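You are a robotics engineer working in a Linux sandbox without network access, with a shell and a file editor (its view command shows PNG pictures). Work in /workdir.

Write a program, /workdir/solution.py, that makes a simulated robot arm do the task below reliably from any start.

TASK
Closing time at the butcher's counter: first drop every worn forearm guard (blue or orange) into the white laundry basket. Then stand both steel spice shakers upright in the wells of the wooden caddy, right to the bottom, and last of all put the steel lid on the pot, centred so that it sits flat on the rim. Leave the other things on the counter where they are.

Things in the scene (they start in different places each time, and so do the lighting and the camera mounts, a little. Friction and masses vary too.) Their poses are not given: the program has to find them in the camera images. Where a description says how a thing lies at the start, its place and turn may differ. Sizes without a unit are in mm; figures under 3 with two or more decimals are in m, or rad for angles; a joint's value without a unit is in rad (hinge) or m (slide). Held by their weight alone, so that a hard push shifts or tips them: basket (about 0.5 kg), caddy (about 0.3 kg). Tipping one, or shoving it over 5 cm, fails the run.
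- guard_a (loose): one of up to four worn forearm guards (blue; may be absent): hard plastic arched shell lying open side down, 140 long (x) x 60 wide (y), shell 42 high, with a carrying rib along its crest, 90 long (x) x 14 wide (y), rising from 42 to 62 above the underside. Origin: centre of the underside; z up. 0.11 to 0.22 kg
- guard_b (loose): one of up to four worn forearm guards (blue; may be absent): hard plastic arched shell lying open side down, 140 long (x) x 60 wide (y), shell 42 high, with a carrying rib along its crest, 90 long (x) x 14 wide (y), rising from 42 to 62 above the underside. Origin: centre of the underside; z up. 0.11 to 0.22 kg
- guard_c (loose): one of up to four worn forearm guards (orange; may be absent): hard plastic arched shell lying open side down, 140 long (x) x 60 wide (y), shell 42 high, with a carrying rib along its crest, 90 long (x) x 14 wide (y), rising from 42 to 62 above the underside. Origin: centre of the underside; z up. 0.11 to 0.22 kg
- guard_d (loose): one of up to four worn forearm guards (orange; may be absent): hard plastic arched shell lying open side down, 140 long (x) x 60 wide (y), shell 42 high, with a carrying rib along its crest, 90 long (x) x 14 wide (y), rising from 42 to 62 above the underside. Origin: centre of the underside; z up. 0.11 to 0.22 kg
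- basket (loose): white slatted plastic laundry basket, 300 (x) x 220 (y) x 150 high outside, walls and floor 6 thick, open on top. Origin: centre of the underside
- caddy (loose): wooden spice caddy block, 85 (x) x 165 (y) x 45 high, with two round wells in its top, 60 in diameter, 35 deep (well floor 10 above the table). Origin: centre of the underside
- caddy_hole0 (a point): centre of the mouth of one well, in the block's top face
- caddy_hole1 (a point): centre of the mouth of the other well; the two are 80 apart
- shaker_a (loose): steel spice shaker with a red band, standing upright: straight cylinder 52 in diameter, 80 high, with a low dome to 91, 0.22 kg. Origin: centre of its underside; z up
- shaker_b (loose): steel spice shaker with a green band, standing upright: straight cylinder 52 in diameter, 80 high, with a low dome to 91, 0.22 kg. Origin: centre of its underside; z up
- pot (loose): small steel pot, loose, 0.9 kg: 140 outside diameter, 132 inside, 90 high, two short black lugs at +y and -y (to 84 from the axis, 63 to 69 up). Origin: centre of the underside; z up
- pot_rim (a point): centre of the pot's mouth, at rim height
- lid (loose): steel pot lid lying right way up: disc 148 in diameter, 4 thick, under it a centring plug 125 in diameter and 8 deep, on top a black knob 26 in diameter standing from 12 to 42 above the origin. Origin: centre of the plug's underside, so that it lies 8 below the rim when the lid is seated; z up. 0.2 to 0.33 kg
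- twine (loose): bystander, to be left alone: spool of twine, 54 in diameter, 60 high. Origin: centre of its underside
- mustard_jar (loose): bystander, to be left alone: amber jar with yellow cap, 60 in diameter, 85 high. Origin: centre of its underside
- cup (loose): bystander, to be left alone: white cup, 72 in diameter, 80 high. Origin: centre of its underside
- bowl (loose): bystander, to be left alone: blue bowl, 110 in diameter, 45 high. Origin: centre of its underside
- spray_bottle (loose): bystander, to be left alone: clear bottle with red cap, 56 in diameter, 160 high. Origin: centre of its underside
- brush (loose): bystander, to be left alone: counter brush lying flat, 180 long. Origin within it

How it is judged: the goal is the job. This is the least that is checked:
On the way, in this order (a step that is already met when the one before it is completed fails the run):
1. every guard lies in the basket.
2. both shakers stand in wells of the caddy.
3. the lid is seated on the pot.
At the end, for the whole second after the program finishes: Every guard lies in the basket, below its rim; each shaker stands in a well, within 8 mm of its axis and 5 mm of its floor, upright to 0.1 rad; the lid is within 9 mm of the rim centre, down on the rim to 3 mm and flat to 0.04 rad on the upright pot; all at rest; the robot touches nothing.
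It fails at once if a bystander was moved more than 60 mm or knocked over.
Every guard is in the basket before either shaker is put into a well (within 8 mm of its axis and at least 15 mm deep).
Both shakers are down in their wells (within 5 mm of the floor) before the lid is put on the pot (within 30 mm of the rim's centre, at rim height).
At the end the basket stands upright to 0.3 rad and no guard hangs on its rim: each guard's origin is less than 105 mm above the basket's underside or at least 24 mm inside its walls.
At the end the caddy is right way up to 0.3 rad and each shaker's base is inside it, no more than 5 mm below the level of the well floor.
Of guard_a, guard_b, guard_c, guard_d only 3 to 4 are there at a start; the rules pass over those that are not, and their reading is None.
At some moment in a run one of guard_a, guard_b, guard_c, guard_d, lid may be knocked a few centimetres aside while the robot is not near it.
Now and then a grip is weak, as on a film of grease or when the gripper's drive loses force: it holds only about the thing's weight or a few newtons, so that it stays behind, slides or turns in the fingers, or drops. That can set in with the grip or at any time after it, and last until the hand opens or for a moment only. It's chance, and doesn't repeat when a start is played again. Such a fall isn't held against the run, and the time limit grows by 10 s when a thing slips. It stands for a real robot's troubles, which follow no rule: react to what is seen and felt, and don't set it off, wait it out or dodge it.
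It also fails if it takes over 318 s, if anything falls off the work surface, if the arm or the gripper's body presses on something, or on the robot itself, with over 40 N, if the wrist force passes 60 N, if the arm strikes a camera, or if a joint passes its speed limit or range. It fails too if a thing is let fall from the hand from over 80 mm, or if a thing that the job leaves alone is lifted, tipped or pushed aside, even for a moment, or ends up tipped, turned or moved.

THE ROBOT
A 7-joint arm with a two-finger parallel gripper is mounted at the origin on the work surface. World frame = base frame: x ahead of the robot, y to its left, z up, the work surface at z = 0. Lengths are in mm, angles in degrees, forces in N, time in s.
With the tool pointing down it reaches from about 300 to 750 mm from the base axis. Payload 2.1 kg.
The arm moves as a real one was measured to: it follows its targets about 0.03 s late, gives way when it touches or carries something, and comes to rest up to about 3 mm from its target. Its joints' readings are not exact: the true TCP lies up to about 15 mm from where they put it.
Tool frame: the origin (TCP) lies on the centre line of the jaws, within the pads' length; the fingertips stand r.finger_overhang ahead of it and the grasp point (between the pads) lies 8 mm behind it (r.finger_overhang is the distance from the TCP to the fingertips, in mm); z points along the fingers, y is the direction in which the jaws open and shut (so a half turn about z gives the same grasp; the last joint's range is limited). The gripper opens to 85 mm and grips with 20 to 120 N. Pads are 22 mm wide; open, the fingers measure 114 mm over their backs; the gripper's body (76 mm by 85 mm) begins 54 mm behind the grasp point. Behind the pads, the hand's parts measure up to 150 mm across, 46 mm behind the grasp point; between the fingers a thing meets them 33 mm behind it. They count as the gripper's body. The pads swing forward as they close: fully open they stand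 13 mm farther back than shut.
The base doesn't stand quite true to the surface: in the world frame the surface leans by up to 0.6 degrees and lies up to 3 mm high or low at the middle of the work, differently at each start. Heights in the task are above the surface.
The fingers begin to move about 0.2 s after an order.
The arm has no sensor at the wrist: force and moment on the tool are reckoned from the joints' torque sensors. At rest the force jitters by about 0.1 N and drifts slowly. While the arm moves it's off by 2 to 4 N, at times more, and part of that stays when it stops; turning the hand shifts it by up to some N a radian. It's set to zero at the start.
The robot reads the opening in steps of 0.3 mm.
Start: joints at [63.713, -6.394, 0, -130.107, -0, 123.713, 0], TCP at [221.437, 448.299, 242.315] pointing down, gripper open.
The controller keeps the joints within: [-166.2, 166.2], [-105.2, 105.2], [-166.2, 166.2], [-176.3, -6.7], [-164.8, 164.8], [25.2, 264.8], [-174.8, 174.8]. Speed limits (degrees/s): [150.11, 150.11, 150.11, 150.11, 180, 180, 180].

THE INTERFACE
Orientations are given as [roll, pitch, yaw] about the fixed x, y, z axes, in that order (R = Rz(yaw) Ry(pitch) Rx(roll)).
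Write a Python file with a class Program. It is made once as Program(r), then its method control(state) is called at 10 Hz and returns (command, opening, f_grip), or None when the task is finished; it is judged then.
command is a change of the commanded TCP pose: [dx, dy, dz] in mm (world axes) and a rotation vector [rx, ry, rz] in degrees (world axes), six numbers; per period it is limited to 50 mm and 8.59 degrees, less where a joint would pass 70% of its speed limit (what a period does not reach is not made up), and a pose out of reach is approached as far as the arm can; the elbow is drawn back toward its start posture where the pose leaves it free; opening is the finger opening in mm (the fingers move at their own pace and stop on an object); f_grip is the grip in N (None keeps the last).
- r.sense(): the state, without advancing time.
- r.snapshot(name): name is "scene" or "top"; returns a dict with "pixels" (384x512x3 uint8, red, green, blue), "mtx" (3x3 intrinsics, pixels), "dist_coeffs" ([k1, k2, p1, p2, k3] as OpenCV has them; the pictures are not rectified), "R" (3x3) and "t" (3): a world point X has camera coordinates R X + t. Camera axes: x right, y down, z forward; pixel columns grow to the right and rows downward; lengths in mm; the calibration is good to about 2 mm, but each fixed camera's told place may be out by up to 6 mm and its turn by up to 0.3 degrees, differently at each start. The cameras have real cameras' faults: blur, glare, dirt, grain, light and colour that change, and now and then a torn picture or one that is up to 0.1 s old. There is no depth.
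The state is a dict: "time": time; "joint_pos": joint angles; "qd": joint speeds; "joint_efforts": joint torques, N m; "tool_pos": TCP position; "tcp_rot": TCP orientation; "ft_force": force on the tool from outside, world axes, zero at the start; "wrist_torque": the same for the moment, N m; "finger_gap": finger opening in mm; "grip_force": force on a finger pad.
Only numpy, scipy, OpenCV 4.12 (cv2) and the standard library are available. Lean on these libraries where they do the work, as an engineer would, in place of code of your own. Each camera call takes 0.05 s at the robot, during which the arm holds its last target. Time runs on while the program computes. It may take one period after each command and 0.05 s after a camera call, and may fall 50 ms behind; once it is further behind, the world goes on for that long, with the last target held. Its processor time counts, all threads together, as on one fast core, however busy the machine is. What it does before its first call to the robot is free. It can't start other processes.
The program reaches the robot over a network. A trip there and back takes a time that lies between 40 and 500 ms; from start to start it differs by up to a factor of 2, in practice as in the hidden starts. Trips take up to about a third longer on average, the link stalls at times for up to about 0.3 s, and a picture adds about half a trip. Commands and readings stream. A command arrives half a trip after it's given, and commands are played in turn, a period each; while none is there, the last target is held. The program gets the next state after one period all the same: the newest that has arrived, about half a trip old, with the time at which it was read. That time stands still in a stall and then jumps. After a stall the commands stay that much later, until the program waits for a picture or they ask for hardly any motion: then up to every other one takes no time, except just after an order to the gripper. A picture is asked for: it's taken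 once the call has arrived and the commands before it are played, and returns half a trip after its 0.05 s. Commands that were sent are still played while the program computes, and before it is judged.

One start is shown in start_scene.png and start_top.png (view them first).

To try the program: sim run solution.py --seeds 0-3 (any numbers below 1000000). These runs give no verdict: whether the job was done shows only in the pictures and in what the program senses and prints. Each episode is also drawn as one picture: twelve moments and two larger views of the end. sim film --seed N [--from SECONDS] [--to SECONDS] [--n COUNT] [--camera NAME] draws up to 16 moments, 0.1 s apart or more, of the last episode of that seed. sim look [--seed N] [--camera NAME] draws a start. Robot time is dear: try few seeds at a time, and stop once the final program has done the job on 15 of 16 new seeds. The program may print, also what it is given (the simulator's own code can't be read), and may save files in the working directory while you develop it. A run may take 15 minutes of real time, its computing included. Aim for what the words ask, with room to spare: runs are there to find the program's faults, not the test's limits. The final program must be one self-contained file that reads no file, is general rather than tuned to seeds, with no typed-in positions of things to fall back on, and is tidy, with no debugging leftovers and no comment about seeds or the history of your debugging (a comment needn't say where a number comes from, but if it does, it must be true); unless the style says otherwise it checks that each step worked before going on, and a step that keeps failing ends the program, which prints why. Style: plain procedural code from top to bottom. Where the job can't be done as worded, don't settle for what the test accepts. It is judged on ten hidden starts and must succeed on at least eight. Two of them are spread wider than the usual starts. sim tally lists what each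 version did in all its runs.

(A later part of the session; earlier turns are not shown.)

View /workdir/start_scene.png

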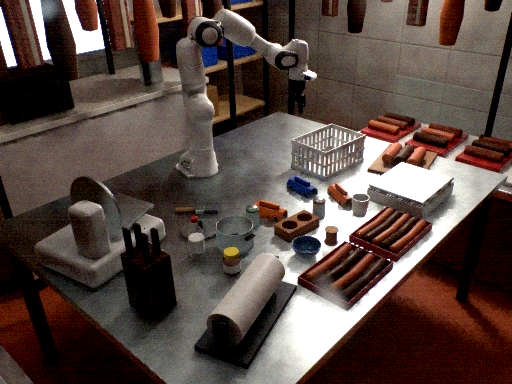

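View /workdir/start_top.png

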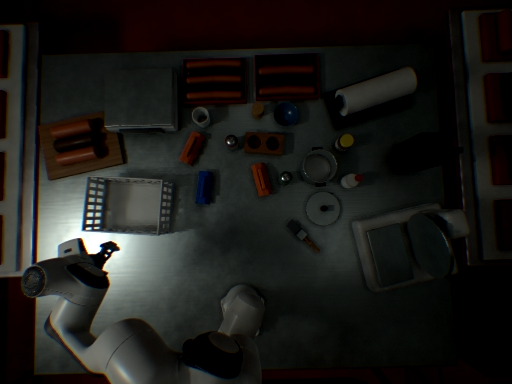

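```bash
cd /workdir && cat -n solution.py | sed -n 1,640p
```

```bash
cd /workdir && cat -n solution.py | sed -n 640,1300p
```

```text
     1	"""Closing time at the butcher's counter: guards into the basket, shakers into the caddy, lid on the pot.
     2	
     3	Things are found by template matching in the overhead camera. Camera and arm disagree by more than the
     4	wells and the pot allow, so the program learns the difference as it works: it centres a thing between the
     5	jaws, lets go, and looks where it stands. Heights are found by touch. Every step is checked by the jaw
     6	gap, by the depth reached and by another look.
     7	
     8	Units are mm, degrees, N and s. A flat pose is (x, y, yaw). Functions that move the arm are generators
     9	that yield one command per control period.
    10	"""
    11	from types import SimpleNamespace
    12	
    13	import cv2
    14	import numpy as np
    15	from scipy.optimize import minimize
    16	from scipy.spatial.transform import Rotation
    17	
    18	AREA = (60.0, 870.0, -630.0, 690.0)  # x and y limits of the counter that is searched
    19	CELL = 3.0                           # grid pitch of the coarse searches
    20	REACH = (250.0, 790.0)               # things to be handled lie this far from the base axis
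    21	FAINT_LINE = {"light": 0.003, "green": 0.001}  # image curvature below which a line is mostly noise
    22	
    23	SAFE_TIPS = 235.0                    # fingertip height at which a carried guard clears the basket
    24	PARK_WIDE = (140.0, 420.0)           # where the hand waits so that the camera sees the whole counter
    25	PARK_NEAR = (290.0, 250.0)           # the same, hiding only the basket's side
    26	TRAVEL_SPEED = 420.0
    27	TURN_SPEED = 75.0
    28	ACCELERATION = 1300.0
    29	HANG_ROOM = 28.0                     # room under a carried shaker or lid, in case it has slid down in the fingers
    30	TOUCH_FORCE = 7.0
    31	TRIES = 5                            # failures in a row after which a step is given up
    32	UP = np.array([0.0, 0.0, 1.0])
    33	
    34	
    35	class StepFailed(Exception):
    36	    """The job cannot go on; the message says why."""
    37	
    38	
    39	# ---------------------------------------------------------------- plane geometry
    40	
    41	def unit(angle):
    42	    return np.array([np.cos(np.radians(angle)), np.sin(np.radians(angle))])
    43	
    44	
    45	def bearing(xy):
    46	    return np.degrees(np.arctan2(xy[1], xy[0]))
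    47	
    48	
    49	def nearest_half_turn(yaw, reference):
    50	    return reference + (yaw - reference + 90) % 180 - 90
    51	
    52	
    53	def to_local(points, pose):
    54	    return (np.asarray(points)[..., :2] - pose[:2]) @ np.array([unit(pose[2]), unit(pose[2] + 90)]).T
    55	
    56	
    57	def to_world(points, pose):
    58	    return np.asarray(points) @ np.array([unit(pose[2]), unit(pose[2] + 90)]) + pose[:2]
    59	
    60	
    61	def radius(p):
    62	    return np.hypot(p[..., 0], p[..., 1])
    63	
    64	
    65	def distance(a, b):
    66	    return radius(np.asarray(a)[..., :2] - np.asarray(b)[..., :2])
    67	
    68	
    69	def box_distance(p, length, width):
    70	    """Signed distance to a centred rectangle, negative inside."""
    71	    return np.maximum(np.abs(p[..., 0]) - length / 2, np.abs(p[..., 1]) - width / 2)
    72	
    73	
    74	def grid(x0, x1, y0, y1, pitch):
    75	    return np.stack(np.meshgrid(np.arange(x0, x1 + 1e-6, pitch), np.arange(y0, y1 + 1e-6, pitch), indexing="ij"), -1)
    76	
    77	
    78	def stencil(half, pitch=CELL):
    79	    half = np.ceil(half / pitch) * pitch
    80	    return grid(-half, half, -half, half, pitch)
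    81	
    82	
    83	CELLS = grid(*AREA, CELL)
    84	IN_REACH = (radius(CELLS) > REACH[0]) & (radius(CELLS) < REACH[1])
    85	
    86	
    87	# ---------------------------------------------------------------- pictures
    88	
    89	def take_view(job, count):
    90	    """Merge pictures of the still scene into brightness and colour maps that depend little on the light."""
    91	    frames = [job.robot.snapshot("top") for _ in range(count)]
    92	    stack = [f["pixels"].astype(np.float32) for f in frames]
    93	    stack = np.array([p * (stack[0].mean() / p.mean()) for p in stack])
    94	    middle = np.median(stack, axis=0)
    95	    rgb = middle + np.clip(stack - middle, -12, 12).mean(axis=0)  # a mean that ignores torn pictures
    96	    view = dict(frames[0])
    97	    grey = np.maximum(np.median(sample(view, rgb, grid(250, 700, -350, 350, 10), 0), axis=(0, 1)), 1)
    98	    r, g, b = cv2.split(rgb / grey)
    99	    total = r + g + b + 0.3
   100	    unburnt = np.clip((245 - rgb.min(axis=2)) / 30, 0, 1)  # burnt-out glare tells nothing about colour
   101	    view["light"] = np.log(total)
   102	    view["warm"] = unburnt * (r - b) / total
   103	    view["red"] = unburnt * (r - g) / total
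   104	    view["green"] = unburnt * (2 * g - r - b) / cv2.GaussianBlur(total, (0, 0), 3)
   105	    return view
   106	
   107	
   108	def sample(view, image, points, z):
   109	    """The image at a 2-D array of points that lie at height z."""
   110	    cam = points @ view["R"][:, :2].T + view["R"][:, 2] * z + view["t"]
   111	    ray = cam[..., :2] / cam[..., 2:]
   112	    ray = ray * (1 + view["dist_coeffs"][0] * (ray ** 2).sum(-1, keepdims=True))
   113	    pixels = ray * np.diag(view["mtx"])[:2] + view["mtx"][:2, 2]
   114	    return cv2.remap(image, pixels.astype(np.float32), None, cv2.INTER_CUBIC, borderMode=cv2.BORDER_REPLICATE)
   115	
   116	
   117	def slant(view, xy):
   118	    """How far a point above xy seems to move sideways per mm of height."""
   119	    eye = -view["R"].T @ view["t"]
   120	    return (xy[:2] - eye[:2]) / eye[2]
   121	
   122	
   123	def plan(view, channel, z):
   124	    """One map of the view on the search grid, true to scale at height z."""
   125	    return sample(view, view[channel], CELLS, z)
   126	
   127	
   128	def edge_field(image, pitch):
   129	    """Edge direction as (cos 2a, sin 2a), faded out where the edge is faint."""
   130	    gx, gy = np.gradient(cv2.GaussianBlur(image, (0, 0), 1.2 / pitch), pitch)
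   131	    return np.dstack([gx * gx - gy * gy, 2 * gx * gy]) / (gx * gx + gy * gy + 0.008 ** 2)[..., None]
   132	
   133	
   134	def ridge_field(image, pitch, faint):
   135	    """Curvature (xx, xy, yy), positive across a bright line, levelled off above `faint`."""
   136	    gx, gy = np.gradient(cv2.GaussianBlur(image, (0, 0), 2.0 / pitch), pitch)
   137	    (xx, xy), yy = np.gradient(gx, pitch), np.gradient(gy, pitch, axis=1)
   138	    return -np.dstack([xx, xy, yy]) / np.sqrt(xx ** 2 + 2 * xy ** 2 + yy ** 2 + faint ** 2)[..., None]
   139	
   140	
   141	# ---------------------------------------------------------------- templates
   142	# A shape maps points in a thing's own frame to the pattern expected there and the weight of each point.
   143	
   144	def inside(signed_distance):
   145	    return 0.5 - 0.5 * np.tanh(signed_distance / 3.0)
   146	
   147	
   148	def line(signed_distance, width):
   149	    weight = np.exp(-0.5 * (signed_distance / width) ** 2)
   150	    return weight / weight.sum()
   151	
   152	
   153	def patch(signed_distance, margin):
   154	    return inside(signed_distance), inside(signed_distance - margin)
   155	
   156	
   157	def box_shape(length, width):
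   158	    return lambda p: patch(box_distance(p, length, width), 14)
   159	
   160	
   161	def disc_shape(size, margin=14):
   162	    return lambda p: patch(radius(p) - size / 2, margin)
   163	
   164	
   165	def wells_shape(p):
   166	    return -inside(radius(np.abs(p) - [40, 0]) - 30), inside(box_distance(p, 158, 78))
   167	
   168	
   169	def lugs_shape(p):
   170	    return patch(box_distance(np.abs(p) - [77, 0], 14, 40), 9)
   171	
   172	
   173	def ring_kernel(p, size):
   174	    c, s = np.moveaxis(p / np.maximum(radius(p), 1)[..., None], -1, 0)
   175	    return np.dstack([c * c, 2 * c * s, s * s]) * line(radius(p) - size / 2, 1.8)[..., None]
   176	
   177	
   178	def circle_edge_kernel(p, size):
   179	    angle = 2 * np.arctan2(p[..., 1], p[..., 0])
   180	    return np.dstack([np.cos(angle), np.sin(angle)]) * line(radius(p) - size / 2, 4.0)[..., None]
   181	
   182	
   183	def box_edge_kernel(p, pose, length, width):
   184	    p = to_local(p, pose)
   185	    weight = line(box_distance(p, length, width), 3.5)
   186	    at_end = np.abs(p[..., 0]) - length / 2 > np.abs(p[..., 1]) - width / 2
   187	    return np.where(at_end, weight, -weight)[..., None] * unit(2 * pose[2])
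   188	
   189	
   190	# ---------------------------------------------------------------- matching
   191	
   192	def correlate(image, kernel):
   193	    if image.ndim == 3:
   194	        return sum(correlate(image[..., i], kernel[..., i]) for i in range(image.shape[2]))
   195	    return cv2.filter2D(np.ascontiguousarray(image, np.float32), -1, kernel.astype(np.float32))
   196	
   197	
   198	def shape_scores(image, shape, half, yaw=0.0, faint=0.03):
   199	    """Normalised correlation of a shape at every cell; contrast as low as `faint` counts for little."""
   200	    pattern, weight = shape(to_local(stencil(half), np.array([0, 0, yaw])))
   201	    weight = weight / weight.sum()
   202	    pattern = pattern - (weight * pattern).sum()
   203	    pattern /= np.sqrt((weight * pattern ** 2).sum())
   204	    variance = correlate(image ** 2, weight) - correlate(image, weight) ** 2
   205	    return correlate(image, weight * pattern) / np.sqrt(np.maximum(variance, 0) + faint ** 2)
   206	
   207	
   208	def shape_fit(view, image, shape, half, z):
   209	    """A function that gives the shape's normalised correlation at any pose."""
   210	    points = stencil(half, 2.0)
   211	    pattern, weight = shape(points)
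   212	    used = weight > 0.05
   213	    points, weight, pattern = points[used][None], weight[used] / weight[used].sum(), pattern[used]
   214	    pattern = pattern - weight @ pattern
   215	    pattern /= np.sqrt(weight @ pattern ** 2)
   216	
   217	    def score(pose):
   218	        seen = sample(view, image, to_world(points, np.append(pose, 0)), z)[0]
   219	        seen = seen - weight @ seen
   220	        return weight @ (seen * pattern) / np.sqrt(weight @ seen ** 2 + 1e-6)
   221	    return score
   222	
   223	
   224	def ring_scores(view, channel, size, z):
   225	    """At every cell, how much of a circle about it shows as a bright (+1) or dark (-1) line."""
   226	    field = ridge_field(plan(view, channel, z), CELL, FAINT_LINE[channel])
   227	    return correlate(field, ring_kernel(stencil(size / 2 + 6), size))
   228	
   229	
   230	def ring_fit(view, channel, size, z):
   231	    """A function that gives the same score about any centre."""
   232	    points = stencil(size / 2 + 12, 1.5)
   233	    kernel = ring_kernel(points, size)
   234	
   235	    def score(xy):
   236	        return (ridge_field(sample(view, view[channel], points + xy, z), 1.5, FAINT_LINE[channel]) * kernel).sum()
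   237	    return score
   238	
   239	
   240	def best_cell(scores, allowed, yaws=(0.0,)):
   241	    """Pose and value of the highest allowed score in a stack of maps, one map per yaw."""
   242	    scores = np.where(allowed, np.reshape(scores, (len(yaws),) + allowed.shape), -np.inf)
   243	    k, i, j = np.unravel_index(np.argmax(scores), scores.shape)
   244	    return np.array([*CELLS[i, j], yaws[k]]), scores[k, i, j]
   245	
   246	
   247	def climb(score, start):
   248	    """The local maximum of score near start."""
   249	    simplex = np.vstack([start, start + 2.0 * np.eye(len(start))])
   250	    options = {"initial_simplex": simplex, "xatol": 0.1, "fatol": 1e-3, "maxfev": 150}
   251	    return minimize(lambda x: -score(x), start, method="Nelder-Mead", options=options).x
   252	
   253	
   254	def outside_box(pose, length, width, margin):
   255	    return box_distance(to_local(CELLS, pose), length, width) > margin
   256	
   257	
   258	# ---------------------------------------------------------------- finding things
   259	
   260	def find_basket(view):
   261	    """Pose of the basket, from the outlines of its rim and its floor."""
   262	    edges = edge_field(plan(view, "light", 148), CELL) + 0.5 * edge_field(plan(view, "light", 10), CELL)
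   263	    yaws = np.arange(0, 180, 3.0)
   264	    scores = [correlate(edges, box_edge_kernel(stencil(195), np.array([0, 0, a]), 294, 214)) for a in yaws]
   265	    pose, score = best_cell(scores, IN_REACH, yaws)
   266	    if score < 0.4:
   267	        raise StepFailed("the basket cannot be seen")
   268	    near = distance(CELLS, pose) < 200
   269	    return climb(lambda p: (edges[near] * box_edge_kernel(CELLS[near], p, 294, 214)).sum(), pose)
   270	
   271	
   272	def fit_caddy(view, start):
   273	    block = shape_fit(view, view["warm"], box_shape(165, 87), 100, 41)
   274	    wells = shape_fit(view, view["light"], wells_shape, 90, 45)
   275	    return climb(lambda p: block(p) + wells(p), start)
   276	
   277	
   278	def find_caddy(view):
   279	    """Pose of the empty caddy, its x axis through the wells."""
   280	    warm, light = plan(view, "warm", 45), plan(view, "light", 45)
   281	    yaws = np.arange(0, 180, 10.0)
   282	    scores = [shape_scores(warm, box_shape(165, 87), 115, a, 0.01) + shape_scores(light, wells_shape, 95, a, 0.01)
   283	              for a in yaws]
   284	    pose, score = best_cell(scores, IN_REACH, yaws)
   285	    if score < 1.0:
   286	        raise StepFailed("the caddy cannot be seen")
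   287	    return fit_caddy(view, pose)
   288	
   289	
   290	def fit_guard(view, colour, start):
   291	    """Refine a guard's pose with the outline it shows when seen at a slant, and return it with its score."""
   292	    along, across = to_local(start[:2] + slant(view, start), start)
   293	
   294	    def outline(p):
   295	        return patch(box_distance(p - [12 * along, 0], 140 + 35 * abs(along), 60 + 20 * abs(across)), 14)
   296	    level = np.percentile(sample(view, colour, to_world(grid(-55, 55, -24, 24, 4), start), 18), 25)
   297	    fit = shape_fit(view, np.clip(colour, -0.3 * level, level), outline, 100, 8)
   298	    pose = climb(fit, start)
   299	    return pose, fit(pose)
   300	
   301	
   302	def find_guards(view, allowed, least_score=0.72):
   303	    """Poses of the guards among the allowed cells, x along the rib, best match first."""
   304	    warm = plan(view, "warm", 18)
   305	    yaws = np.arange(0, 180, 12.0)
   306	    found = []
   307	    for sign, colour in ((1, view["red"]), (-1, -view["warm"])):  # orange, blue
   308	        coloured = np.maximum(sign * warm, -0.03)
   309	        scores = np.array([shape_scores(coloured, box_shape(140, 62), 100, a) for a in yaws])
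   310	        as_bowl = shape_fit(view, colour, disc_shape(110), 75, 40)
   311	        left = allowed & IN_REACH
   312	        for _ in range(5):
   313	            start, score = best_cell(scores, left, yaws)
   314	            if score < least_score - 0.17:
   315	                break
   316	            pose, as_guard = fit_guard(view, colour, start)
< truncated lines 317-345 >
... + 28), disc_shape(27), 33)
   346	    pose, score = best_cell(-outlines - knobs, allowed)
   347	    if score < (0.7 if base else 1.0):  # on the pot no shadow outlines it
   348	        return None
   349	    outline = ring_fit(view, "light", 153, base + 6)
   350	    knob = shape_fit(view, view["light"], disc_shape(27), 33, base + 28)
   351	    return climb(lambda p: -outline(p) - knob(p), pose[:2])
   352	
   353	
   354	def find_pot(view, allowed):
   355	    """Axis of the open pot, from its bright rim, the dark corner of its floor and its black lugs."""
   356	    light = plan(view, "light", 68)
   357	    rings = ring_scores(view, "light", 135, 90) - ring_scores(view, "light", 132, 4)
   358	    yaws = np.arange(0, 180, 10.0)
   359	    scores = [rings - shape_scores(light, lugs_shape, 100, a, 0.05) for a in yaws]
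   360	    pose, score = best_cell(scores, allowed & IN_REACH, yaws)
   361	    if score < 0.8:
   362	        raise StepFailed("the pot cannot be seen")
   363	    rim_seen_at = pose[:2] + slant(view, pose) * (90 - 68)
   364	
   365	    def lugs_not_hidden(p):
   366	        pattern, weight = lugs_shape(p)
   367	        return pattern, weight * (distance(to_world(p, pose), rim_seen_at) > 73)
   368	    floor, lugs = ring_fit(view, "light", 132, 4), shape_fit(view, view["light"], lugs_not_hidden, 100, 68)
   369	    by_rim = climb(ring_fit(view, "light", 135, 90), pose[:2])
   370	    by_floor = climb(lambda p: -floor(p), pose[:2])
   371	    by_lugs = climb(lambda p: -lugs(p), pose)[:2]
   372	    return np.median([by_rim, by_floor, by_lugs, by_lugs], axis=0)
   373	
   374	
   375	def find_bystanders(view, free):
   376	    """Outlines of the tall bystanders among the free cells: bottle, jar, twine and cup."""
   377	    cap, _ = best_cell(shape_scores(plan(view, "red", 158), disc_shape(28), 33, faint=0.06), free)
   378	    found = [round_outline(cap, 56, 160)]
   379	    free = free & (distance(CELLS, cap) > 60)
   380	    warm_tops = shape_scores(np.maximum(plan(view, "warm", 70), 0), disc_shape(58, 10), 45)
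   381	    for scores, size in ((warm_tops, 64), (warm_tops, 64), (ring_scores(view, "light", 68, 80), 74)):
   382	        centre, _ = best_cell(scores, free)
   383	        found.append(round_outline(centre, size, 85))
   384	        free = free & (distance(CELLS, centre) > 60)
   385	    return found
   386	
   387	
   388	def survey(job):
   389	    """Find everything on the counter."""
   390	    view = take_view(job, 6)
   391	    job.basket, job.caddy, job.lid = find_basket(view), find_caddy(view), find_lid(view, IN_REACH)
   392	    if job.lid is None:
   393	        raise StepFailed("the lid cannot be seen")
   394	    job.pot = find_pot(view, distance(CELLS, job.lid) > 120)
   395	    job.guards = find_guards(view, outside_box(job.caddy, 165, 85, 15))
   396	    free = (radius(CELLS) > REACH[0]) & (radius(CELLS) < REACH[1] + 60)
   397	    free &= outside_box(job.basket, 300, 220, 20) & outside_box(job.caddy, 165, 85, 15)
   398	    free &= (distance(CELLS, job.pot) > 85) & (distance(CELLS, job.lid) > 85)
   399	    for guard in job.guards:
   400	        free &= outside_box(guard, 140, 60, 15)
   401	    for _ in range(2):
   402	        shaker = find_shaker(view, free, job.caddy, least_score=1.2)
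   403	        if shaker is None:
   404	            raise StepFailed("a shaker cannot be seen")
   405	        job.shakers.append(np.append(shaker, 0))
   406	        free &= distance(CELLS, shaker) > 50
   407	    job.bystanders = find_bystanders(view, free)
   408	    return view
   409	
   410	
   411	# ---------------------------------------------------------------- clearances
   412	# An obstacle is (outline points, height).
   413	
   414	def round_outline(centre, size, height):
   415	    return centre[:2] + size / 2 * unit(np.arange(0, 360, 10.0)).T, height
   416	
   417	
   418	def box_outline(pose, length, width, height):
   419	    t = np.linspace(-0.5, 0.5, 41)
   420	    sides = [np.stack([t, np.full_like(t, s)], -1) for s in (-0.5, 0.5)]
   421	    return to_world(np.vstack(sides + [side[:, ::-1] for side in sides]) * [length, width], pose), height
   422	
   423	
   424	def obstacles(job, without):
   425	    """All known things except the one that stands at `without`."""
   426	    things = [box_outline(job.basket, 300, 220, 150), box_outline(job.caddy, 165, 85, 45),
   427	              round_outline(job.pot, 150, 90), round_outline(job.lid, 148, 12)]
   428	    things += [box_outline(guard, 140, 60, 55) for guard in job.guards]
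   429	    things += [round_outline(shaker, 52, 88) for shaker in job.shakers]
   430	    things += [round_outline(well_centre(job, well), 52, 98) for well in job.filled]
   431	    return [t for t in things if distance(t[0].mean(axis=0), without) > 20] + job.bystanders
   432	
   433	
   434	def hand_clearance(things, pose, tips, gap):
   435	    """Least sideways room around the hand with its fingertips at height `tips`."""
   436	    room = 60.0
   437	    for outline, height in things:
   438	        rise = height - tips
   439	        if rise > 62:
   440	            size = 80, max(gap + 66, 138)  # body and knuckles
   441	        elif rise > 28:
   442	            size = 42, gap + 66            # finger links
   443	        elif rise > -6:
   444	            size = 24, gap + 30            # fingers
   445	        else:
   446	            continue
   447	        room = min(room, box_distance(to_local(outline, pose), *size).min())
   448	    return room
   449	
   450	
   451	def roomiest_yaw(job, things, stops, gap):
   452	    """A hand yaw with ample room at all the stops (xy, fingertip height); of those, the one best calibrated."""
   453	    ahead = bearing(stops[0][0])
   454	
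   455	    def merit(yaw):
   456	        room = min(hand_clearance(things, np.array([*xy[:2], yaw]), tips, gap) for xy, tips in stops)
   457	        return min(room, 28) - 2 * offset_doubt(job, stops[-1][0], jaw_axis(yaw)) - 0.01 * abs(yaw - ahead)
   458	    return max(ahead + np.arange(-90, 90, 7.5), key=merit)
   459	
   460	
   461	def highest_on_the_way(things, start, end, reach):
   462	    """Height of the tallest thing within `reach` of the straight way from start to end."""
   463	    way = np.linspace(start[:2], end[:2], 30)[:, None]
   464	    return max([height for outline, height in things if distance(way, outline).min() < reach], default=0.0)
   465	
   466	
   467	def well_centre(job, well):
   468	    return to_world([well, 0], job.caddy)
   469	
   470	
   471	# ---------------------------------------------------------------- camera to arm
   472	# The arm's reading at a place is the camera's position plus a smooth offset, kept by a Kalman filter:
   473	# shift (2), turn, scale, radial and tangential shift, shear (2); height, slope (2) and sag with reach.
   474	
   475	OFFSET_SPREAD = np.array([6, 6, 0.007, 0.005, 4, 3, 0.003, 0.003, 8, 0.008, 0.008, 0.012])
   476	
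   477	
   478	def offset_basis(xy):
   479	    x, y = xy[0] - 500, xy[1]
   480	    c, s = unit(bearing(xy))
   481	    return np.array([[1, 0, -y, x, c, -s, x, y, 0, 0, 0, 0],
   482	                     [0, 1, x, y, s, c, -y, x, 0, 0, 0, 0],
   483	                     [0, 0, 0, 0, 0, 0, 0, 0, 1, x, y, np.hypot(xy[0], xy[1]) - 500]])
   484	
   485	
   486	def to_arm(job, xy, z=0.0):
   487	    return np.array([xy[0], xy[1], z]) + offset_basis(xy) @ job.offset
   488	
   489	
   490	def offset_doubt(job, xy, direction):
   491	    row = direction @ offset_basis(xy)
   492	    return np.sqrt(row @ job.offset_cov @ row)
   493	
   494	
   495	def learn_offset(job, seen, reading, direction, noise):
   496	    """Take in that along `direction` the point `seen` is at the arm's `reading`. False if that is implausible."""
   497	    row = direction @ offset_basis(seen)
   498	    surprise = direction @ (reading - to_arm(job, seen, seen[2]))
   499	    if abs(surprise) > 3.5 * np.sqrt(row @ job.offset_cov @ row + noise ** 2):
   500	        if abs(surprise) > 15:
   501	            return False
   502	        job.offset_cov = job.offset_cov + np.diag(OFFSET_SPREAD ** 2) / 4  # the filter was too sure of itself
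   503	    gain = job.offset_cov @ row / (row @ job.offset_cov @ row + noise ** 2)
   504	    job.offset = job.offset + gain * surprise
   505	    job.offset_cov = job.offset_cov - np.outer(gain, row @ job.offset_cov)
   506	    return True
   507	
   508	
   509	def learn_height(job, xy, height, reading):
   510	    """Take in that a surface of known height at xy was felt at the arm's height `reading`."""
   511	    return learn_offset(job, np.append(xy[:2], height), reading * UP, UP, 1.2)
   512	
   513	
   514	def learn_centred(job, seen, release, noise=1.2):
   515	    """Take in that a thing let go at the hand pose `release` (x, y, yaw) stands on the jaws' centre line."""
   516	    return learn_offset(job, np.append(seen[:2], 0), np.append(release[:2], 0), jaw_axis(release[2]), noise)
   517	
   518	
   519	def jaw_axis(yaw):
   520	    return np.append(unit(yaw + 90), 0)
   521	
   522	
   523	# ---------------------------------------------------------------- motion
   524	# Positions here are those of the shut fingertips, in the arm's own readings, with the hand pointing down.
   525	
   526	def tips_reading(job):
   527	    return job.state["tool_pos"] - job.robot.finger_overhang * UP
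   528	
   529	
   530	def hand_pose(job):
   531	    return np.append(job.state["tool_pos"][:2], job.yaw)
   532	
   533	
   534	def tips_setback(gap):
   535	    """How far the fingertips stand behind their shut position at this opening."""
   536	    return 13.0 * (gap / 85.0) ** 2.5
   537	
   538	
   539	def step(job, pos, yaw):
   540	    """Command a pose for one period. True if a new reading has come in meanwhile."""
   541	    rotation = Rotation.from_euler("xyz", [180, 0, yaw], degrees=True)
   542	    command = np.concatenate([pos - job.pos, (rotation * job.rotation.inv()).as_rotvec(degrees=True)])
   543	    job.pos, job.yaw, job.rotation = np.array(pos, float), yaw, rotation
   544	    before = job.state["time"]
   545	    yield command, job.opening, job.grip
   546	    return job.state["time"] > before
   547	
   548	
   549	def wait_until_still(job, least=3):
   550	    """Hold until at least `least` new readings have come and neither hand nor fingers move any more."""
   551	    readings = 0
   552	    for _ in range(30):
   553	        before = job.state
   554	        if (yield from step(job, job.pos, job.yaw)):
   555	            readings += 1
   556	            moved = np.linalg.norm(job.state["tool_pos"] - before["tool_pos"])
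   557	            turned = abs(nearest_half_turn(job.state["tcp_rot"][2] - before["tcp_rot"][2], 0))
   558	            fingers = abs(job.state["finger_gap"] - before["finger_gap"])
   559	            if readings >= least and moved < 0.4 and turned < 0.2 and fingers < 0.5:
   560	                return
   561	
   562	
   563	def move(job, pos, yaw=None, speed=TRAVEL_SPEED, unless=None):
   564	    """Straight move with a smooth start and stop, broken off once `unless(job)` holds."""
   565	    start, start_yaw = job.pos, job.yaw
   566	    way, turn = np.asarray(pos) - start, 0.0 if yaw is None else yaw - start_yaw
   567	    length = np.linalg.norm(way)
   568	    if max(radius(start), radius(start + way)) > 690:  # the elbow swings fast near full stretch
   569	        speed = min(speed, 300)
   570	    duration = np.pi * max(length / speed / 2, abs(turn) / TURN_SPEED / 2, np.sqrt(length / ACCELERATION / 2))
   571	    count = max(int(np.ceil(duration * 10)), 1)
   572	    for share in (1 - np.cos(np.pi * np.arange(1, count + 1) / count)) / 2:
   573	        if unless and unless(job):
   574	            return
   575	        yield from step(job, start + share * way, start_yaw + share * turn)
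   576	
   577	
   578	def move_to_height(job, z, speed=TRAVEL_SPEED, unless=None):
   579	    yield from move(job, [*job.pos[:2], z], speed=speed, unless=unless)
   580	
   581	
   582	def settle(job, tolerance):
   583	    """In free air, come to rest and make up for what the arm lacks to its target."""
   584	    goal = job.pos
   585	    for _ in range(3):
   586	        yield from wait_until_still(job)
   587	        rotation = Rotation.from_euler("xyz", job.state["tcp_rot"], degrees=True)
   588	        miss, twist = np.linalg.norm(goal - tips_reading(job)), np.degrees((rotation * job.rotation.inv()).magnitude())
   589	        if miss < tolerance and twist < 0.7:
   590	            return
   591	        job.pos = tips_reading(job)
   592	        if twist >= 0.7:
   593	            job.rotation = rotation
   594	        yield from move(job, goal, speed=100)
   595	    yield from wait_until_still(job)
   596	    if np.linalg.norm(goal - tips_reading(job)) > 8:
   597	        raise StepFailed("the arm cannot reach %s" % goal.round())
   598	
   599	
   600	def travel(job, xy, yaw):
   601	    """Go up, then across to above xy."""
   602	    if job.pos[2] < SAFE_TIPS - 1:
   603	        yield from move_to_height(job, SAFE_TIPS)
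   604	    yield from move(job, [xy[0], xy[1], SAFE_TIPS], yaw)
   605	
   606	
   607	def hover(job, pos, yaw, tolerance=2.5):
   608	    """Come to rest at pos, from above."""
   609	    yield from travel(job, pos, yaw)
   610	    yield from settle(job, 4)
   611	    yield from move_to_height(job, pos[2], speed=300)
   612	    yield from settle(job, tolerance)
   613	
   614	
   615	def feel_down(job, lowest):
   616	    """From rest, go down slowly to `lowest`. The height at which something is met, or None.
   617	
   618	    The command never runs more than `lead` ahead of the readings, which bounds the force however late
   619	    they come. The arm is softer the farther it reaches, so the lead may grow with the reach.
   620	    """
   621	    start, slack = tips_reading(job), job.pos[2] - tips_reading(job)[2]
   622	    lead = np.interp(radius(start), [300, 650], [5.0, 10.0])
   623	    force_at_rest = job.state["ft_force"][2]
   624	    heights = []
   625	
   626	    def behind():
   627	        return tips_reading(job)[2] + slack - job.pos[2]
   628	
   629	    def pressing(force):
   630	        return job.state["ft_force"][2] - force_at_rest > force
   631	
   632	    while True:
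   633	        now = tips_reading(job)
   634	        z = min(job.pos[2], max(lowest, job.pos[2] - lead / 3.5, now[2] + slack - lead))
   635	        xy = job.pos[:2] + np.clip(0.15 * (start[:2] - now[:2]), -0.2, 0.2) * (z < job.pos[2])
   636	        if (yield from step(job, np.array([*xy, z]), job.yaw)):
   637	            heights.append(tips_reading(job)[2])
   638	        stopped = len(heights) > 9 and heights[-5] - heights[-1] < 0.5
   639	        if pressing(TOUCH_FORCE) or stopped and behind() > 3.5:
   640	            yield from wait_until_still(job, least=2)
```

```text
   640	            yield from wait_until_still(job, least=2)
   641	            if pressing(TOUCH_FORCE - 2) or behind() > 3:  # else it was only a glancing touch
   642	                height = tips_reading(job)[2]
   643	                yield from move_to_height(job, height + slack)
   644	                return height
   645	        elif job.pos[2] <= lowest and (behind() < 1 or stopped):
   646	            return None
   647	
   648	
   649	def set_fingers(job, opening):
   650	    """Wait for the fingers to reach an opening or to stop on something, and return the gap."""
   651	    job.opening = opening
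   652	    for _ in range(20):
   653	        yield from step(job, job.pos, job.yaw)
   654	        if abs(job.state["finger_gap"] - opening) < 1.5 or opening == 0 and job.state["grip_force"] > 0.6 * job.grip:
   655	            break
   656	    yield from wait_until_still(job, least=1)
   657	    return job.state["finger_gap"]
   658	
   659	
   660	def close_fingers(job, force):
   661	    """Close and return the gap. A grip that is felt to be weak is opened and taken again."""
   662	    opening, job.grip = job.opening, force
   663	    gap = yield from set_fingers(job, 0)
   664	    if gap > 5 and grip_is_weak(job):
   665	        report(job, "the grip feels weak: gripping again")
   666	        yield from set_fingers(job, opening)
   667	        gap = yield from set_fingers(job, 0)
   668	    return gap
   669	
   670	
   671	def grip_is_weak(job):
   672	    return job.state["grip_force"] < 0.3 * job.grip
   673	
   674	
   675	def still_holding(job, gap):
   676	    return job.state["finger_gap"] > gap - 5
   677	
   678	
   679	def set_down(job, z, opening):
   680	    """Lower the held thing straight down to about the hand height z, and let go."""
   681	    if job.pos[2] > z + 70:
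   682	        yield from move_to_height(job, z + 70, speed=150)
   683	    yield from wait_until_still(job, least=2)
   684	    yield from feel_down(job, z - 3)
   685	    yield from set_fingers(job, opening)
   686	
   687	
   688	def lift(job, z, speed, opening):
   689	    """Raise the gripped thing to the hand height z. False if the grip gave way; then the hand is empty."""
   690	    start, gap = job.pos[2], job.state["finger_gap"]
   691	    yield from move_to_height(job, z, speed, unless=grip_is_weak)
   692	    broken_off = job.pos[2] < z - 0.01
   693	    yield from wait_until_still(job)
   694	    if not still_holding(job, gap):
   695	        report(job, "it slipped out of the fingers")
   696	        return False
   697	    if broken_off or grip_is_weak(job):
   698	        report(job, "the grip is giving way: setting it down")
   699	        yield from set_down(job, start, opening)
   700	        return False
   701	    return True
   702	
   703	
   704	def look(job, park, count):
   705	    """Move out of the camera's way and take a view."""
   706	    yield from travel(job, park, np.clip(job.yaw, bearing(park) - 110, bearing(park) + 110))
   707	    return take_view(job, count)
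   708	
   709	
   710	def report(job, message):
   711	    print("%5.1f s  %s" % (job.state["time"], message))
   712	
   713	
   714	# ---------------------------------------------------------------- the counter's height
   715	
   716	def touch_counter(job, view):
   717	    """Touch a bare spot near the guards to learn the height of the counter in the arm's readings."""
   718	    gx, gy = np.gradient(cv2.GaussianBlur(plan(view, "light", 0), (0, 0), 1))
   719	    busy = cv2.dilate(np.hypot(gx, gy), np.ones((25, 25)))[::5, ::5]
   720	    spots = CELLS[::5, ::5]
   721	    room = np.min([distance(spots[:, :, None], outline).min(axis=2) - (45 if height > 70 else 0)
   722	                   for outline, height in obstacles(job, [0, 0])], axis=0)
   723	    allowed = (radius(spots) > 310) & (radius(spots) < 620) & (box_distance(to_local(spots, job.basket), 300, 220) > 0)
   724	    allowed &= (distance(spots, job.pot) > 100) & (distance(spots, job.lid) > 100)
   725	    centre = np.mean([thing[:2] for thing in job.guards + job.shakers], axis=0)
   726	    merit = np.minimum(room, 70) - 300 * busy - 0.05 * distance(spots, centre)
   727	    spot = spots[allowed][np.argmax(merit[allowed])]
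   728	    job.opening = 0
   729	    yield from hover(job, np.array([*spot, 24]), roomiest_yaw(job, obstacles(job, spot), [(spot, 0)], 0), 4)
   730	    height = yield from feel_down(job, -28)
   731	    if height is None or not learn_height(job, spot, 0, height):
   732	        raise StepFailed("the counter was not felt where it should be")
   733	    report(job, "the counter is felt at %.1f" % height)
   734	
   735	
   736	# ---------------------------------------------------------------- guards
   737	
   738	FLOOR_PLACES = (0, 66, -66)  # along the basket, for guards lying across it; a fourth goes crosswise on their ribs
   739	SHELL_SHOULDER = 41.0        # height of the shell where the fingertips meet it beside the rib
   740	
   741	
   742	def in_basket(job, guard):
   743	    ends = to_world([[-55, 0], [55, 0]], guard)
   744	    return box_distance(to_local(ends, job.basket), 288, 208).max() < 20
   745	
   746	
   747	def plan_guard_grasp(job, guard, by_rib):
   748	    """The grasp with most room: by the rib, or around the whole shell of a guard that may have rolled over."""
   749	    things = obstacles(job, guard)
   750	    doubt = offset_doubt(job, guard, jaw_axis(guard[2]))
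   751	    tips = 47 if by_rib else 18
   752	    grasps = []
   753	    for along in (0, -12, 12, -24, 24):
   754	        for aside in (0, -8, 8, -16, 16, -22, 22) if by_rib else (0,):
   755	            gap = min(36 + 2 * abs(aside) + 4 * doubt, 85) if by_rib else 85
   756	            pose = np.array([*to_world([along, aside], guard), nearest_half_turn(guard[2], bearing(guard))])
   757	            room = hand_clearance(things, pose, tips, gap)
   758	            merit = min(room, 8 + 2 * doubt) - 0.2 * abs(along) - 0.4 * abs(aside)
   759	            grasps.append(SimpleNamespace(guard=guard, by_rib=by_rib, pose=pose, tips=tips, gap=gap, doubt=doubt,
   760	                                          room=room, merit=merit))
   761	    return max(grasps, key=lambda grasp: grasp.merit)
   762	
   763	
   764	def choose_guard_grasp(job, misses):
   765	    """The roomiest grasp of all. On a guard that was missed where it still lies, shell and rib take turns."""
   766	    grasps = []
   767	    for guard in job.guards:
   768	        grasp = plan_guard_grasp(job, guard, True)
   769	        if sum(distance(guard, miss) < 18 for miss in misses) % 2:
   770	            around_shell = plan_guard_grasp(job, guard, False)
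   771	            grasp = around_shell if around_shell.room > -3 else grasp
   772	        grasps.append(grasp)
   773	    return max(grasps, key=lambda grasp: grasp.room)
   774	
   775	
   776	def close_on_rib(job, grasp):
   777	    """Close, a little higher or lower if the first height was wrong. True if the rib is between the fingers."""
   778	    gap = yield from close_fingers(job, 50)
   779	    if not 10 < gap < 19:
   780	        yield from set_fingers(job, grasp.gap)
   781	        if gap > 10:
   782	            yield from move_to_height(job, job.pos[2] + 7)
   783	        else:
   784	            yield from feel_down(job, job.pos[2] - 7)
   785	        gap = yield from close_fingers(job, 50)
   786	    if 10 < gap < 19 and offset_doubt(job, grasp.pose, UP) > 2.5:
   787	        yield from set_fingers(job, 21)
   788	        shell = yield from feel_down(job, job.pos[2] - 22)
   789	        if shell is None:
   790	            return False
   791	        learn_height(job, grasp.pose, SHELL_SHOULDER, shell)
   792	        yield from move_to_height(job, job.pos[2] + 4)
   793	        gap = yield from close_fingers(job, 50)
   794	    return 10 < gap < 19
   795	
   796	
   797	def grip_guard(job, grasp, wary):
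   798	    """Close on a guard; if `wary`, it may lie higher than on the counter. True if it is between the fingers."""
   799	    job.opening = grasp.gap
   800	    target = to_arm(job, grasp.pose, grasp.tips)
   801	    yield from hover(job, target + ((115 if wary else 72) - grasp.tips) * UP, grasp.pose[2])
   802	    met = yield from feel_down(job, target[2])
   803	    if met is not None:
   804	        if grasp.by_rib and met > target[2] + 6:
   805	            report(job, "the hand is blocked above the guard")
   806	            return False
   807	        yield from move_to_height(job, job.pos[2] + 3 + tips_setback(grasp.gap))
   808	    if grasp.by_rib:
   809	        held = yield from close_on_rib(job, grasp)
   810	    else:
   811	        held = 10 < (yield from close_fingers(job, 50)) < 75
   812	    if not held:
   813	        report(job, "no guard between the fingers")
   814	        yield from set_fingers(job, grasp.gap)
   815	    return held
   816	
   817	
   818	def lower_into_basket(job, grasp, place, clear_above):
   819	    """Carry the lifted guard to a place (x, yaw) in the basket and set it down, feeling the way from the height
   820	    `clear_above`. The hand's pose at letting go, or None if the guard was lost on the way."""
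   821	    gap = job.state["finger_gap"]
   822	    spot = to_world([place[0] * (1 if grasp.by_rib else 0.8), 0], job.basket)
   823	    yaw = nearest_half_turn(job.basket[2] + place[1], np.clip(job.yaw, bearing(spot) - 45, bearing(spot) + 45))
   824	    off_centre = unit(job.yaw) @ (grasp.pose[:2] - grasp.guard[:2])
   825	    floor = to_arm(job, spot + off_centre * unit(yaw), 6 + grasp.held_at)
   826	    yield from travel(job, floor, yaw)
   827	    yield from settle(job, 4)
   828	    if still_holding(job, gap):
   829	        yield from move_to_height(job, floor[2] + clear_above, speed=200)
   830	        yield from settle(job, 2.5)
   831	    if still_holding(job, gap):
   832	        yield from feel_down(job, floor[2] - 12)
   833	    if not still_holding(job, gap):
   834	        report(job, "the guard slipped out of the fingers on the way")
   835	        return None
   836	    report(job, "a guard is set down %.0f above the basket's floor" % (tips_reading(job)[2] - floor[2]))
   837	    yield from set_fingers(job, gap + (22 if grasp.by_rib else 12))
   838	    return hand_pose(job)
   839	
   840	
   841	def new_colour(view, first_view, points, z):
   842	    """Orange or blue at points that had hardly any at the start, whatever the light has done since."""
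   843	    now, before = (np.abs(sample(v, v["warm"], points, z)) for v in (view, first_view))
   844	    return np.maximum(now - 2 * cv2.dilate(before, np.ones((3, 3))), 0)
   845	
   846	
   847	def find_faint_guards(job, view, first_view, expected):
   848	    """Guards that lie too oddly or show too faintly for the usual search: look only where one was last seen
   849	    or where colour is new."""
   850	    allowed = cv2.blur(new_colour(view, first_view, CELLS, 18), (9, 9)) > 0.05
   851	    for guard in expected:
   852	        allowed |= distance(CELLS, guard) < 15
   853	    for guard in job.guards:
   854	        allowed &= outside_box(guard, 140, 60, 10)
   855	    return [guard for guard in find_guards(view, allowed, 0.55) if not in_basket(job, guard)]
   856	
   857	
   858	def uncovered_places(job, view, first_view, places):
   859	    """Those of the places on the basket's floor that no guard has fallen on."""
   860	    colour = {x: new_colour(view, first_view, to_world(grid(x - 18, x + 18, -60, 60, 3), job.basket), 35).mean()
   861	              for x in [*places, *FLOOR_PLACES]}
   862	    return [x for x in places if colour[x] < 0.35 * max(colour.values())]
   863	
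   864	
   865	def clear_guards(job, first_view):
   866	    """Put guards into the basket until none is left outside it."""
   867	    left = len(job.guards)
   868	    if left not in (3, 4):
   869	        raise StepFailed("%d guards are seen, not three or four" % left)
   870	    places, misses, failures, dropped, fell_in, calibrated = list(FLOOR_PLACES), [], 0, False, False, False
   871	    while job.guards:
   872	        if failures >= TRIES:
   873	            raise StepFailed("a guard keeps getting away")
   874	        grasp = choose_guard_grasp(job, misses)
   875	        release, lost_on_the_way = None, False
   876	        if not (yield from grip_guard(job, grasp, dropped)):
   877	            misses.append(grasp.guard)
   878	            failures += 1
   879	        elif not calibrated and grasp.by_rib:
   880	            yield from set_fingers(job, grasp.gap)
   881	            release, calibrated = hand_pose(job), True
   882	        else:
   883	            grasp.held_at = tips_reading(job)[2] - to_arm(job, grasp.pose)[2]
   884	            if (yield from lift(job, SAFE_TIPS, 300, grasp.gap)):
   885	                first = len(places) == 3 and not fell_in
   886	                place = (places[0], 90) if places else (0, 0)
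   887	                release = yield from lower_into_basket(job, grasp, place, 110 if fell_in else 25 if first else 80)
   888	                lost_on_the_way = release is None
   889	            if release is None:
   890	                failures, dropped = failures + 1, True
   891	            else:
   892	                left, places, failures = left - 1, places[1:], 0
   893	                release = release if first and grasp.by_rib else None  # only a guard on its own is seen well enough
   894	
   895	        view = yield from look(job, PARK_WIDE, 3)
   896	        seen = find_guards(view, outside_box(job.caddy, 165, 85, 15))
   897	        for guard in seen:
   898	            as_released = release is not None and distance(guard, release) < 40
   899	            if as_released and abs(nearest_half_turn(guard[2] - release[2], 0)) < 5:
   900	                xy = guard[:2] - slant(view, guard) * (6 if in_basket(job, guard) else 0)  # the floor is 6 thick
   901	                if learn_centred(job, xy, release, 3.0) and in_basket(job, guard):
   902	                    places = [x + np.clip(to_local(xy, job.basket)[0], -6, 6) for x in places]
   903	        untouched = [guard for guard in job.guards if guard is not grasp.guard]
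   904	        job.guards = [guard for guard in seen if not in_basket(job, guard)]
   905	        if len(job.guards) < left:
   906	            job.guards += find_faint_guards(job, view, first_view, untouched)[:left - len(job.guards)]
   907	        if len(job.guards) < left:
   908	            if not lost_on_the_way:
   909	                raise StepFailed("a guard is no longer seen")
   910	            report(job, "it fell into the basket")
   911	            places, fell_in = uncovered_places(job, view, first_view, places), True
   912	        left = len(job.guards)
   913	    report(job, "all guards are in the basket")
   914	
   915	
   916	# ---------------------------------------------------------------- fitting round things into round openings
   917	
   918	def aim_for(job, thing, goal):
< truncated lines 280-312 >
...    report(job, "it slipped out of the fingers over the opening")
   952	            return False
   953	        sunk = top - tips_reading(job)[2]
   954	        if sunk > enough:
   955	            report(job, "it sinks %.1f of %d at try %d" % (sunk, depth, count + 1))
   956	            return True
   957	        yield from move_to_height(job, top + max(-sunk, 0) + 6)
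   958	    report(job, "it does not go in")
   959	    return False
   960	
   961	
   962	def put_back(job, origin, z, opening):
   963	    """Return the held thing at the hand height z to where it was picked up."""
   964	    yield from move_to_height(job, z, speed=150)
   965	    yield from move(job, [*origin[:2], z], speed=150)
   966	    yield from set_down(job, origin[2], opening)
   967	
   968	
   969	# ---------------------------------------------------------------- shakers
   970	# A shaker or lid is kept as (x, y, height of its underside).
   971	
   972	SHAKER_TIPS = 52.0  # fingertip height above the underside of a gripped shaker
   973	
   974	
   975	def grip_shaker(job, shaker, yaw, opening):
   976	    """Close on a shaker. True if it is between the fingers."""
   977	    base = to_arm(job, shaker, shaker[2])
   978	    job.opening = opening
   979	    yield from hover(job, base + 92 * UP, yaw, 1.5)
   980	    if (yield from feel_down(job, base[2] + SHAKER_TIPS - tips_setback(52))) is not None:
   981	        report(job, "the hand is blocked above the shaker")
   982	        return False
   983	    if 47 < (yield from close_fingers(job, 70)) < 57:
   984	        return True
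   985	    report(job, "no shaker between the fingers")
   986	    yield from set_fingers(job, opening)
   987	    return False
   988	
   989	
   990	def well_is_filled(job, view, well):
   991	    """Steel rather than wood shows where a shaker standing in this well has its dome."""
   992	    wood = np.median(sample(view, view["warm"], to_world(grid(-1, 1, -1, 1, 2) * [70, 32], job.caddy), 45))
   993	    return np.median(sample(view, view["warm"], stencil(12) + well_centre(job, well), 95)) < 0.5 * wood
   994	
   995	
   996	def refit_caddy(job, view):
   997	    """Follow the caddy, which is light enough to have been nudged; with one well filled, by its empty half."""
   998	    if not job.filled:
   999	        job.caddy = fit_caddy(view, job.caddy)
  1000	        return
  1001	
  1002	    def empty_half(shape):
  1003	        return lambda p: (shape(p)[0], shape(p)[1] * (p[..., 0] * job.filled[0] < 0))
  1004	    block = shape_fit(view, view["warm"], empty_half(box_shape(165, 87)), 100, 41)
  1005	    well = shape_fit(view, view["light"], empty_half(wells_shape), 90, 45)
  1006	    yaw = job.caddy[2]
  1007	    job.caddy = np.append(climb(lambda p: block([*p, yaw]) + well([*p, yaw]), job.caddy[:2]), yaw)
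  1008	
  1009	
  1010	def insert_shaker(job, shaker, well):
  1011	    """Carry the gripped shaker to a well and stand it in. True if it was felt to go in right to the bottom."""
  1012	    origin, gap, goal = tips_reading(job), job.state["finger_gap"], well_centre(job, well)
  1013	    aim = aim_for(job, shaker, goal)
  1014	    height = aim[2] + max(highest_on_the_way(obstacles(job, shaker), shaker, goal, 48), 45, shaker[2]) + HANG_ROOM
  1015	    if not (yield from carry(job, aim, height, 72)):
  1016	        return False
  1017	    yield from move_to_height(job, aim[2] + 45 + HANG_ROOM, speed=100)
  1018	    if (yield from feel_for_opening(job, aim, aim[2] + 45, 35, 8, 5.0)):
  1019	        yield from set_fingers(job, 68)
  1020	        return tips_reading(job)[2] < aim[2] + 10 + 6
  1021	    if still_holding(job, gap):
  1022	        yield from put_back(job, origin, height, 72)
  1023	    return False
  1024	
  1025	
  1026	def locate_shaker(job, view, before, undisturbed):
  1027	    """Find the shaker that was last handled: where it stood `before`, or else wherever it has fallen."""
  1028	    free = np.ones_like(IN_REACH)
  1029	    for outline, height in obstacles(job, before):
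  1030	        if height > 50:
  1031	            centre = outline.mean(axis=0)
  1032	            free &= distance(CELLS, centre) > distance(outline, centre).min() + 15
  1033	    xy = find_shaker(view, free & (distance(CELLS, before) < 25), job.caddy, before[2], 1.0 if undisturbed else 1.4)
  1034	    if xy is None:
  1035	        xy = find_shaker(view, free & ~outside_box(job.caddy, 165, 85, 0), job.caddy, least_score=1.5)
  1036	    if xy is None:
  1037	        xy = find_shaker(view, free, job.caddy, least_score=1.75)
  1038	    if xy is None:
  1039	        raise StepFailed("a shaker is no longer seen standing, and one that lies cannot be stood up")
  1040	    if box_distance(to_local(xy, job.caddy), 165, 85) > 10:
  1041	        return np.append(xy, 0)
  1042	
  1043	    # It stands on the caddy or in a well: the height of its dome tells which.
  1044	    job.opening, near = 0, distance(CELLS, xy) < 25
  1045	    above = to_arm(job, find_shaker(view, near, job.caddy, 28, least_score=-np.inf), 155)
  1046	    yield from hover(job, above, bearing(xy))
  1047	    dome = yield from feel_down(job, above[2] - 65)
  1048	    if dome is None:
  1049	        raise StepFailed("the shaker seen on the caddy cannot be felt")
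  1050	    base = dome - to_arm(job, xy, 91)[2]
  1051	    return np.append(find_shaker(view, near, job.caddy, base, least_score=-np.inf), base)
  1052	
  1053	
  1054	def next_shaker(job, wells):
  1055	    """Index of the shaker to take next and its well: the pairing with the least way, the shorter one first."""
  1056	    way = {(i, w): distance(shaker, well_centre(job, w)) for i, shaker in enumerate(job.shakers) for w in wells}
  1057	    return min(way, key=lambda pair: 1.01 * way[pair] + way.get((1 - pair[0], -pair[1]), 0))
  1058	
  1059	
  1060	def rack_shakers(job):
  1061	    """Stand both shakers in the wells, and return the last view."""
  1062	    failures, centred = 0, False
  1063	    while job.shakers:
  1064	        if failures >= TRIES:
  1065	            raise StepFailed("a shaker cannot be brought into its well")
  1066	        wells = [well for well in (-40, 40) if well not in job.filled]
  1067	        index, well = next_shaker(job, wells)
  1068	        shaker, goal = job.shakers.pop(index), well_centre(job, well)
  1069	        stops = [(shaker, shaker[2] + SHAKER_TIPS), (goal, 10 + SHAKER_TIPS)]
  1070	        yaw = roomiest_yaw(job, obstacles(job, shaker), stops, 80)
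  1071	        unsure = max(offset_doubt(job, xy, jaw_axis(yaw)) for xy in (shaker, goal)) > 2.2
  1072	
  1073	        # While camera and arm are not yet matched here, only centre the shaker and look at it again.
  1074	        gripped = yield from grip_shaker(job, shaker, yaw, 85 if unsure else 76)
  1075	        centred = gripped and unsure and not centred
  1076	        went_in = False
  1077	        if centred:
  1078	            yield from set_fingers(job, 72)
  1079	        elif gripped:
  1080	            went_in = yield from insert_shaker(job, shaker, well)
  1081	        release = hand_pose(job) if centred or went_in else None
  1082	
  1083	        view = yield from look(job, PARK_NEAR, 4)
  1084	        for other in job.shakers:
  1085	            seen = find_shaker(view, distance(CELLS, other) < 25, job.caddy, other[2])
  1086	            other[:2] = other[:2] if seen is None else seen
  1087	        seen = find_shaker(view, distance(CELLS, goal) < 12, job.caddy, 10)
  1088	        if not (went_in and (seen is not None or well_is_filled(job, view, well))):
  1089	            seen = yield from locate_shaker(job, view, shaker, centred)
  1090	            well = min(wells, key=lambda w: distance(seen, well_centre(job, w)))
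  1091	            went_in = distance(seen, well_centre(job, well)) < 8 and seen[2] < 16
  1092	        if release is not None and seen is not None and distance(seen, release) < 35:
  1093	            learn_centred(job, seen, release)
  1094	
  1095	        if went_in:
  1096	            job.filled.append(well)
  1097	            failures = 0
  1098	            report(job, "a shaker stands in its well")
  1099	        else:
  1100	            job.shakers.append(seen)
  1101	            failures += not centred
  1102	        if job.shakers and all(other[2] == 0 for other in job.shakers):
  1103	            refit_caddy(job, view)
  1104	    return view
  1105	
  1106	
  1107	# ---------------------------------------------------------------- lid
  1108	
  1109	LID_OPENING = 56.0
  1110	
  1111	
  1112	def grip_knob(job, yaw):
  1113	    """Feel for the lid's disc around the knob and close just above it. True if the knob is between the fingers."""
  1114	    base = to_arm(job, job.lid, job.lid[2])
  1115	    job.opening = LID_OPENING
  1116	    yield from hover(job, base + 50 * UP, yaw, 1.5)
  1117	    met = yield from feel_down(job, base[2] - 10)
  1118	    if met is None or met > base[2] + 24:
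  1119	        report(job, "the lid's disc is not felt around the knob")
  1120	        return False
  1121	    if job.lid[2] == 0:
  1122	        learn_height(job, job.lid, 12, met + tips_setback(LID_OPENING))
  1123	    yield from move_to_height(job, job.pos[2] + tips_setback(LID_OPENING) + 2)
  1124	    if 21 < (yield from close_fingers(job, 80)) < 30:
  1125	        return True
  1126	    report(job, "no knob between the fingers")
  1127	    yield from set_fingers(job, LID_OPENING)
  1128	    return False
  1129	
  1130	
  1131	def seat_lid(job):
  1132	    """Carry the gripped lid to the pot and put it on. True if its plug was felt to sink in."""
  1133	    origin, gap, things = tips_reading(job), job.state["finger_gap"], obstacles(job, job.lid)
  1134	    aim = aim_for(job, job.lid, job.pot)
  1135	
  1136	    # Held well off centre, the plug stands on the rim: that gives the height it must sink from.
  1137	    tall = np.vstack([outline for outline, height in things if height > 90])
  1138	    aside = max((24 * unit(a) for a in range(0, 360, 30)), key=lambda v: distance(tall, job.pot + v).min())
  1139	    height = aim[2] + max(highest_on_the_way(things, job.lid, job.pot + aside, 86), 90) + HANG_ROOM
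  1140	    under_lug = 162 - distance(job.lid, job.pot)  # a lid that lies close to the pot is first drawn clear of its lugs
  1141	    if under_lug > 0:
  1142	        away = job.pos[:2] + under_lug * unit(bearing(job.lid[:2] - job.pot))
  1143	        if not (yield from carry(job, away, origin[2] + 20, LID_OPENING)):
  1144	            return False
  1145	    if not (yield from carry(job, aim[:2] + aside, height, LID_OPENING)):
  1146	        return False
  1147	    if height > aim[2] + 90 + HANG_ROOM + 1:
  1148	        yield from move_to_height(job, aim[2] + 90 + HANG_ROOM, speed=100)
  1149	        yield from wait_until_still(job)
  1150	    top = yield from feel_down(job, aim[2] + 90 - 18)
  1151	    if top is not None and still_holding(job, gap):
  1152	        yield from move_to_height(job, top + 6)
  1153	        if (yield from feel_for_opening(job, aim, top, 8, 6, 4.5)):
  1154	            yield from set_fingers(job, LID_OPENING)
  1155	            return True
  1156	    if still_holding(job, gap):
  1157	        yield from put_back(job, origin, height, LID_OPENING)
  1158	    return False
  1159	
  1160	
  1161	def take_lid_off(job, spot):
  1162	    """Bring the gripped lid from the pot to a free spot on the counter."""
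  1163	    aim = aim_for(job, job.lid, spot)
  1164	    height = aim[2] + max(highest_on_the_way(obstacles(job, job.lid), job.lid, spot, 86), 90) + HANG_ROOM
  1165	    if (yield from carry(job, aim, height, LID_OPENING)):
  1166	        yield from set_down(job, aim[2] - 8, LID_OPENING)
  1167	
  1168	
  1169	def locate_lid(job, view):
  1170	    """Find the lid on the pot or on the counter, and the pot too if it is open."""
  1171	    on_top = find_lid(view, distance(CELLS, job.pot) < 70, 84)
  1172	    if on_top is not None:
  1173	        return np.append(on_top, 84)
  1174	    on_counter = find_lid(view, IN_REACH)
  1175	    if on_counter is None:
  1176	        raise StepFailed("the lid is no longer seen")
  1177	    job.pot = find_pot(view, distance(CELLS, job.pot) < 40)
  1178	    return np.append(on_counter, 0)
  1179	
  1180	
  1181	def close_pot(job, view):
  1182	    """Seat the lid on the pot. One that lies on it askew is first taken off, so that the pot can be seen again."""
  1183	    job.lid = locate_lid(job, view)
  1184	    free_spot, centred = job.lid, False
  1185	    for _ in range(TRIES + 1):
  1186	        yaw = roomiest_yaw(job, obstacles(job, job.lid), [(job.lid, job.lid[2] + 14), (job.pot, 96)], LID_OPENING)
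  1187	        before, release, sank = job.lid, None, False
  1188	        if (yield from grip_knob(job, yaw)):
  1189	            if job.lid[2] > 0:
  1190	                yield from take_lid_off(job, free_spot)
  1191	            elif not centred and offset_doubt(job, job.pot, jaw_axis(yaw)) > 3:
  1192	                yield from set_fingers(job, LID_OPENING)
  1193	                release, centred = hand_pose(job), True
  1194	            else:
  1195	                sank = yield from seat_lid(job)
  1196	        view = yield from look(job, PARK_NEAR, 4)
  1197	        job.lid = locate_lid(job, view)
  1198	        if sank and job.lid[2] > 0 and distance(job.lid, job.pot) < 12:
  1199	            report(job, "the lid is seated, seen %.1f from where the pot's centre was" % distance(job.lid, job.pot))
  1200	            return
  1201	        if release is not None and abs(unit(yaw) @ (job.lid - before)[:2]) < 6:
  1202	            learn_centred(job, job.lid, release)
  1203	    raise StepFailed("the lid cannot be seated")
  1204	
  1205	
  1206	# ---------------------------------------------------------------- the job
  1207	
  1208	def do_job(job):
  1209	    job.pos, job.yaw = tips_reading(job), job.state["tcp_rot"][2]
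  1210	    job.rotation = Rotation.from_euler("xyz", job.state["tcp_rot"], degrees=True)
  1211	    yield from move(job, [*PARK_WIDE, SAFE_TIPS])
  1212	    view = survey(job)
  1213	    yield from touch_counter(job, view)
  1214	    yield from clear_guards(job, view)
  1215	    view = yield from rack_shakers(job)
  1216	    yield from close_pot(job, view)
  1217	    report(job, "done")
  1218	
  1219	
  1220	class Program:
  1221	    def __init__(self, r):
  1222	        cv2.setNumThreads(1)
  1223	        self.job = SimpleNamespace(robot=r, state=None, opening=85.0, grip=40.0, shakers=[], filled=[],
  1224	                                   offset=np.zeros(len(OFFSET_SPREAD)), offset_cov=np.diag(OFFSET_SPREAD ** 2))
  1225	        self.steps = do_job(self.job)
  1226	
  1227	    def control(self, state):
  1228	        self.job.state = state
  1229	        try:
  1230	            return next(self.steps, None)
  1231	        except StepFailed as reason:
  1232	            report(self.job, "stopped: %s" % reason)
  1233	            return None
```

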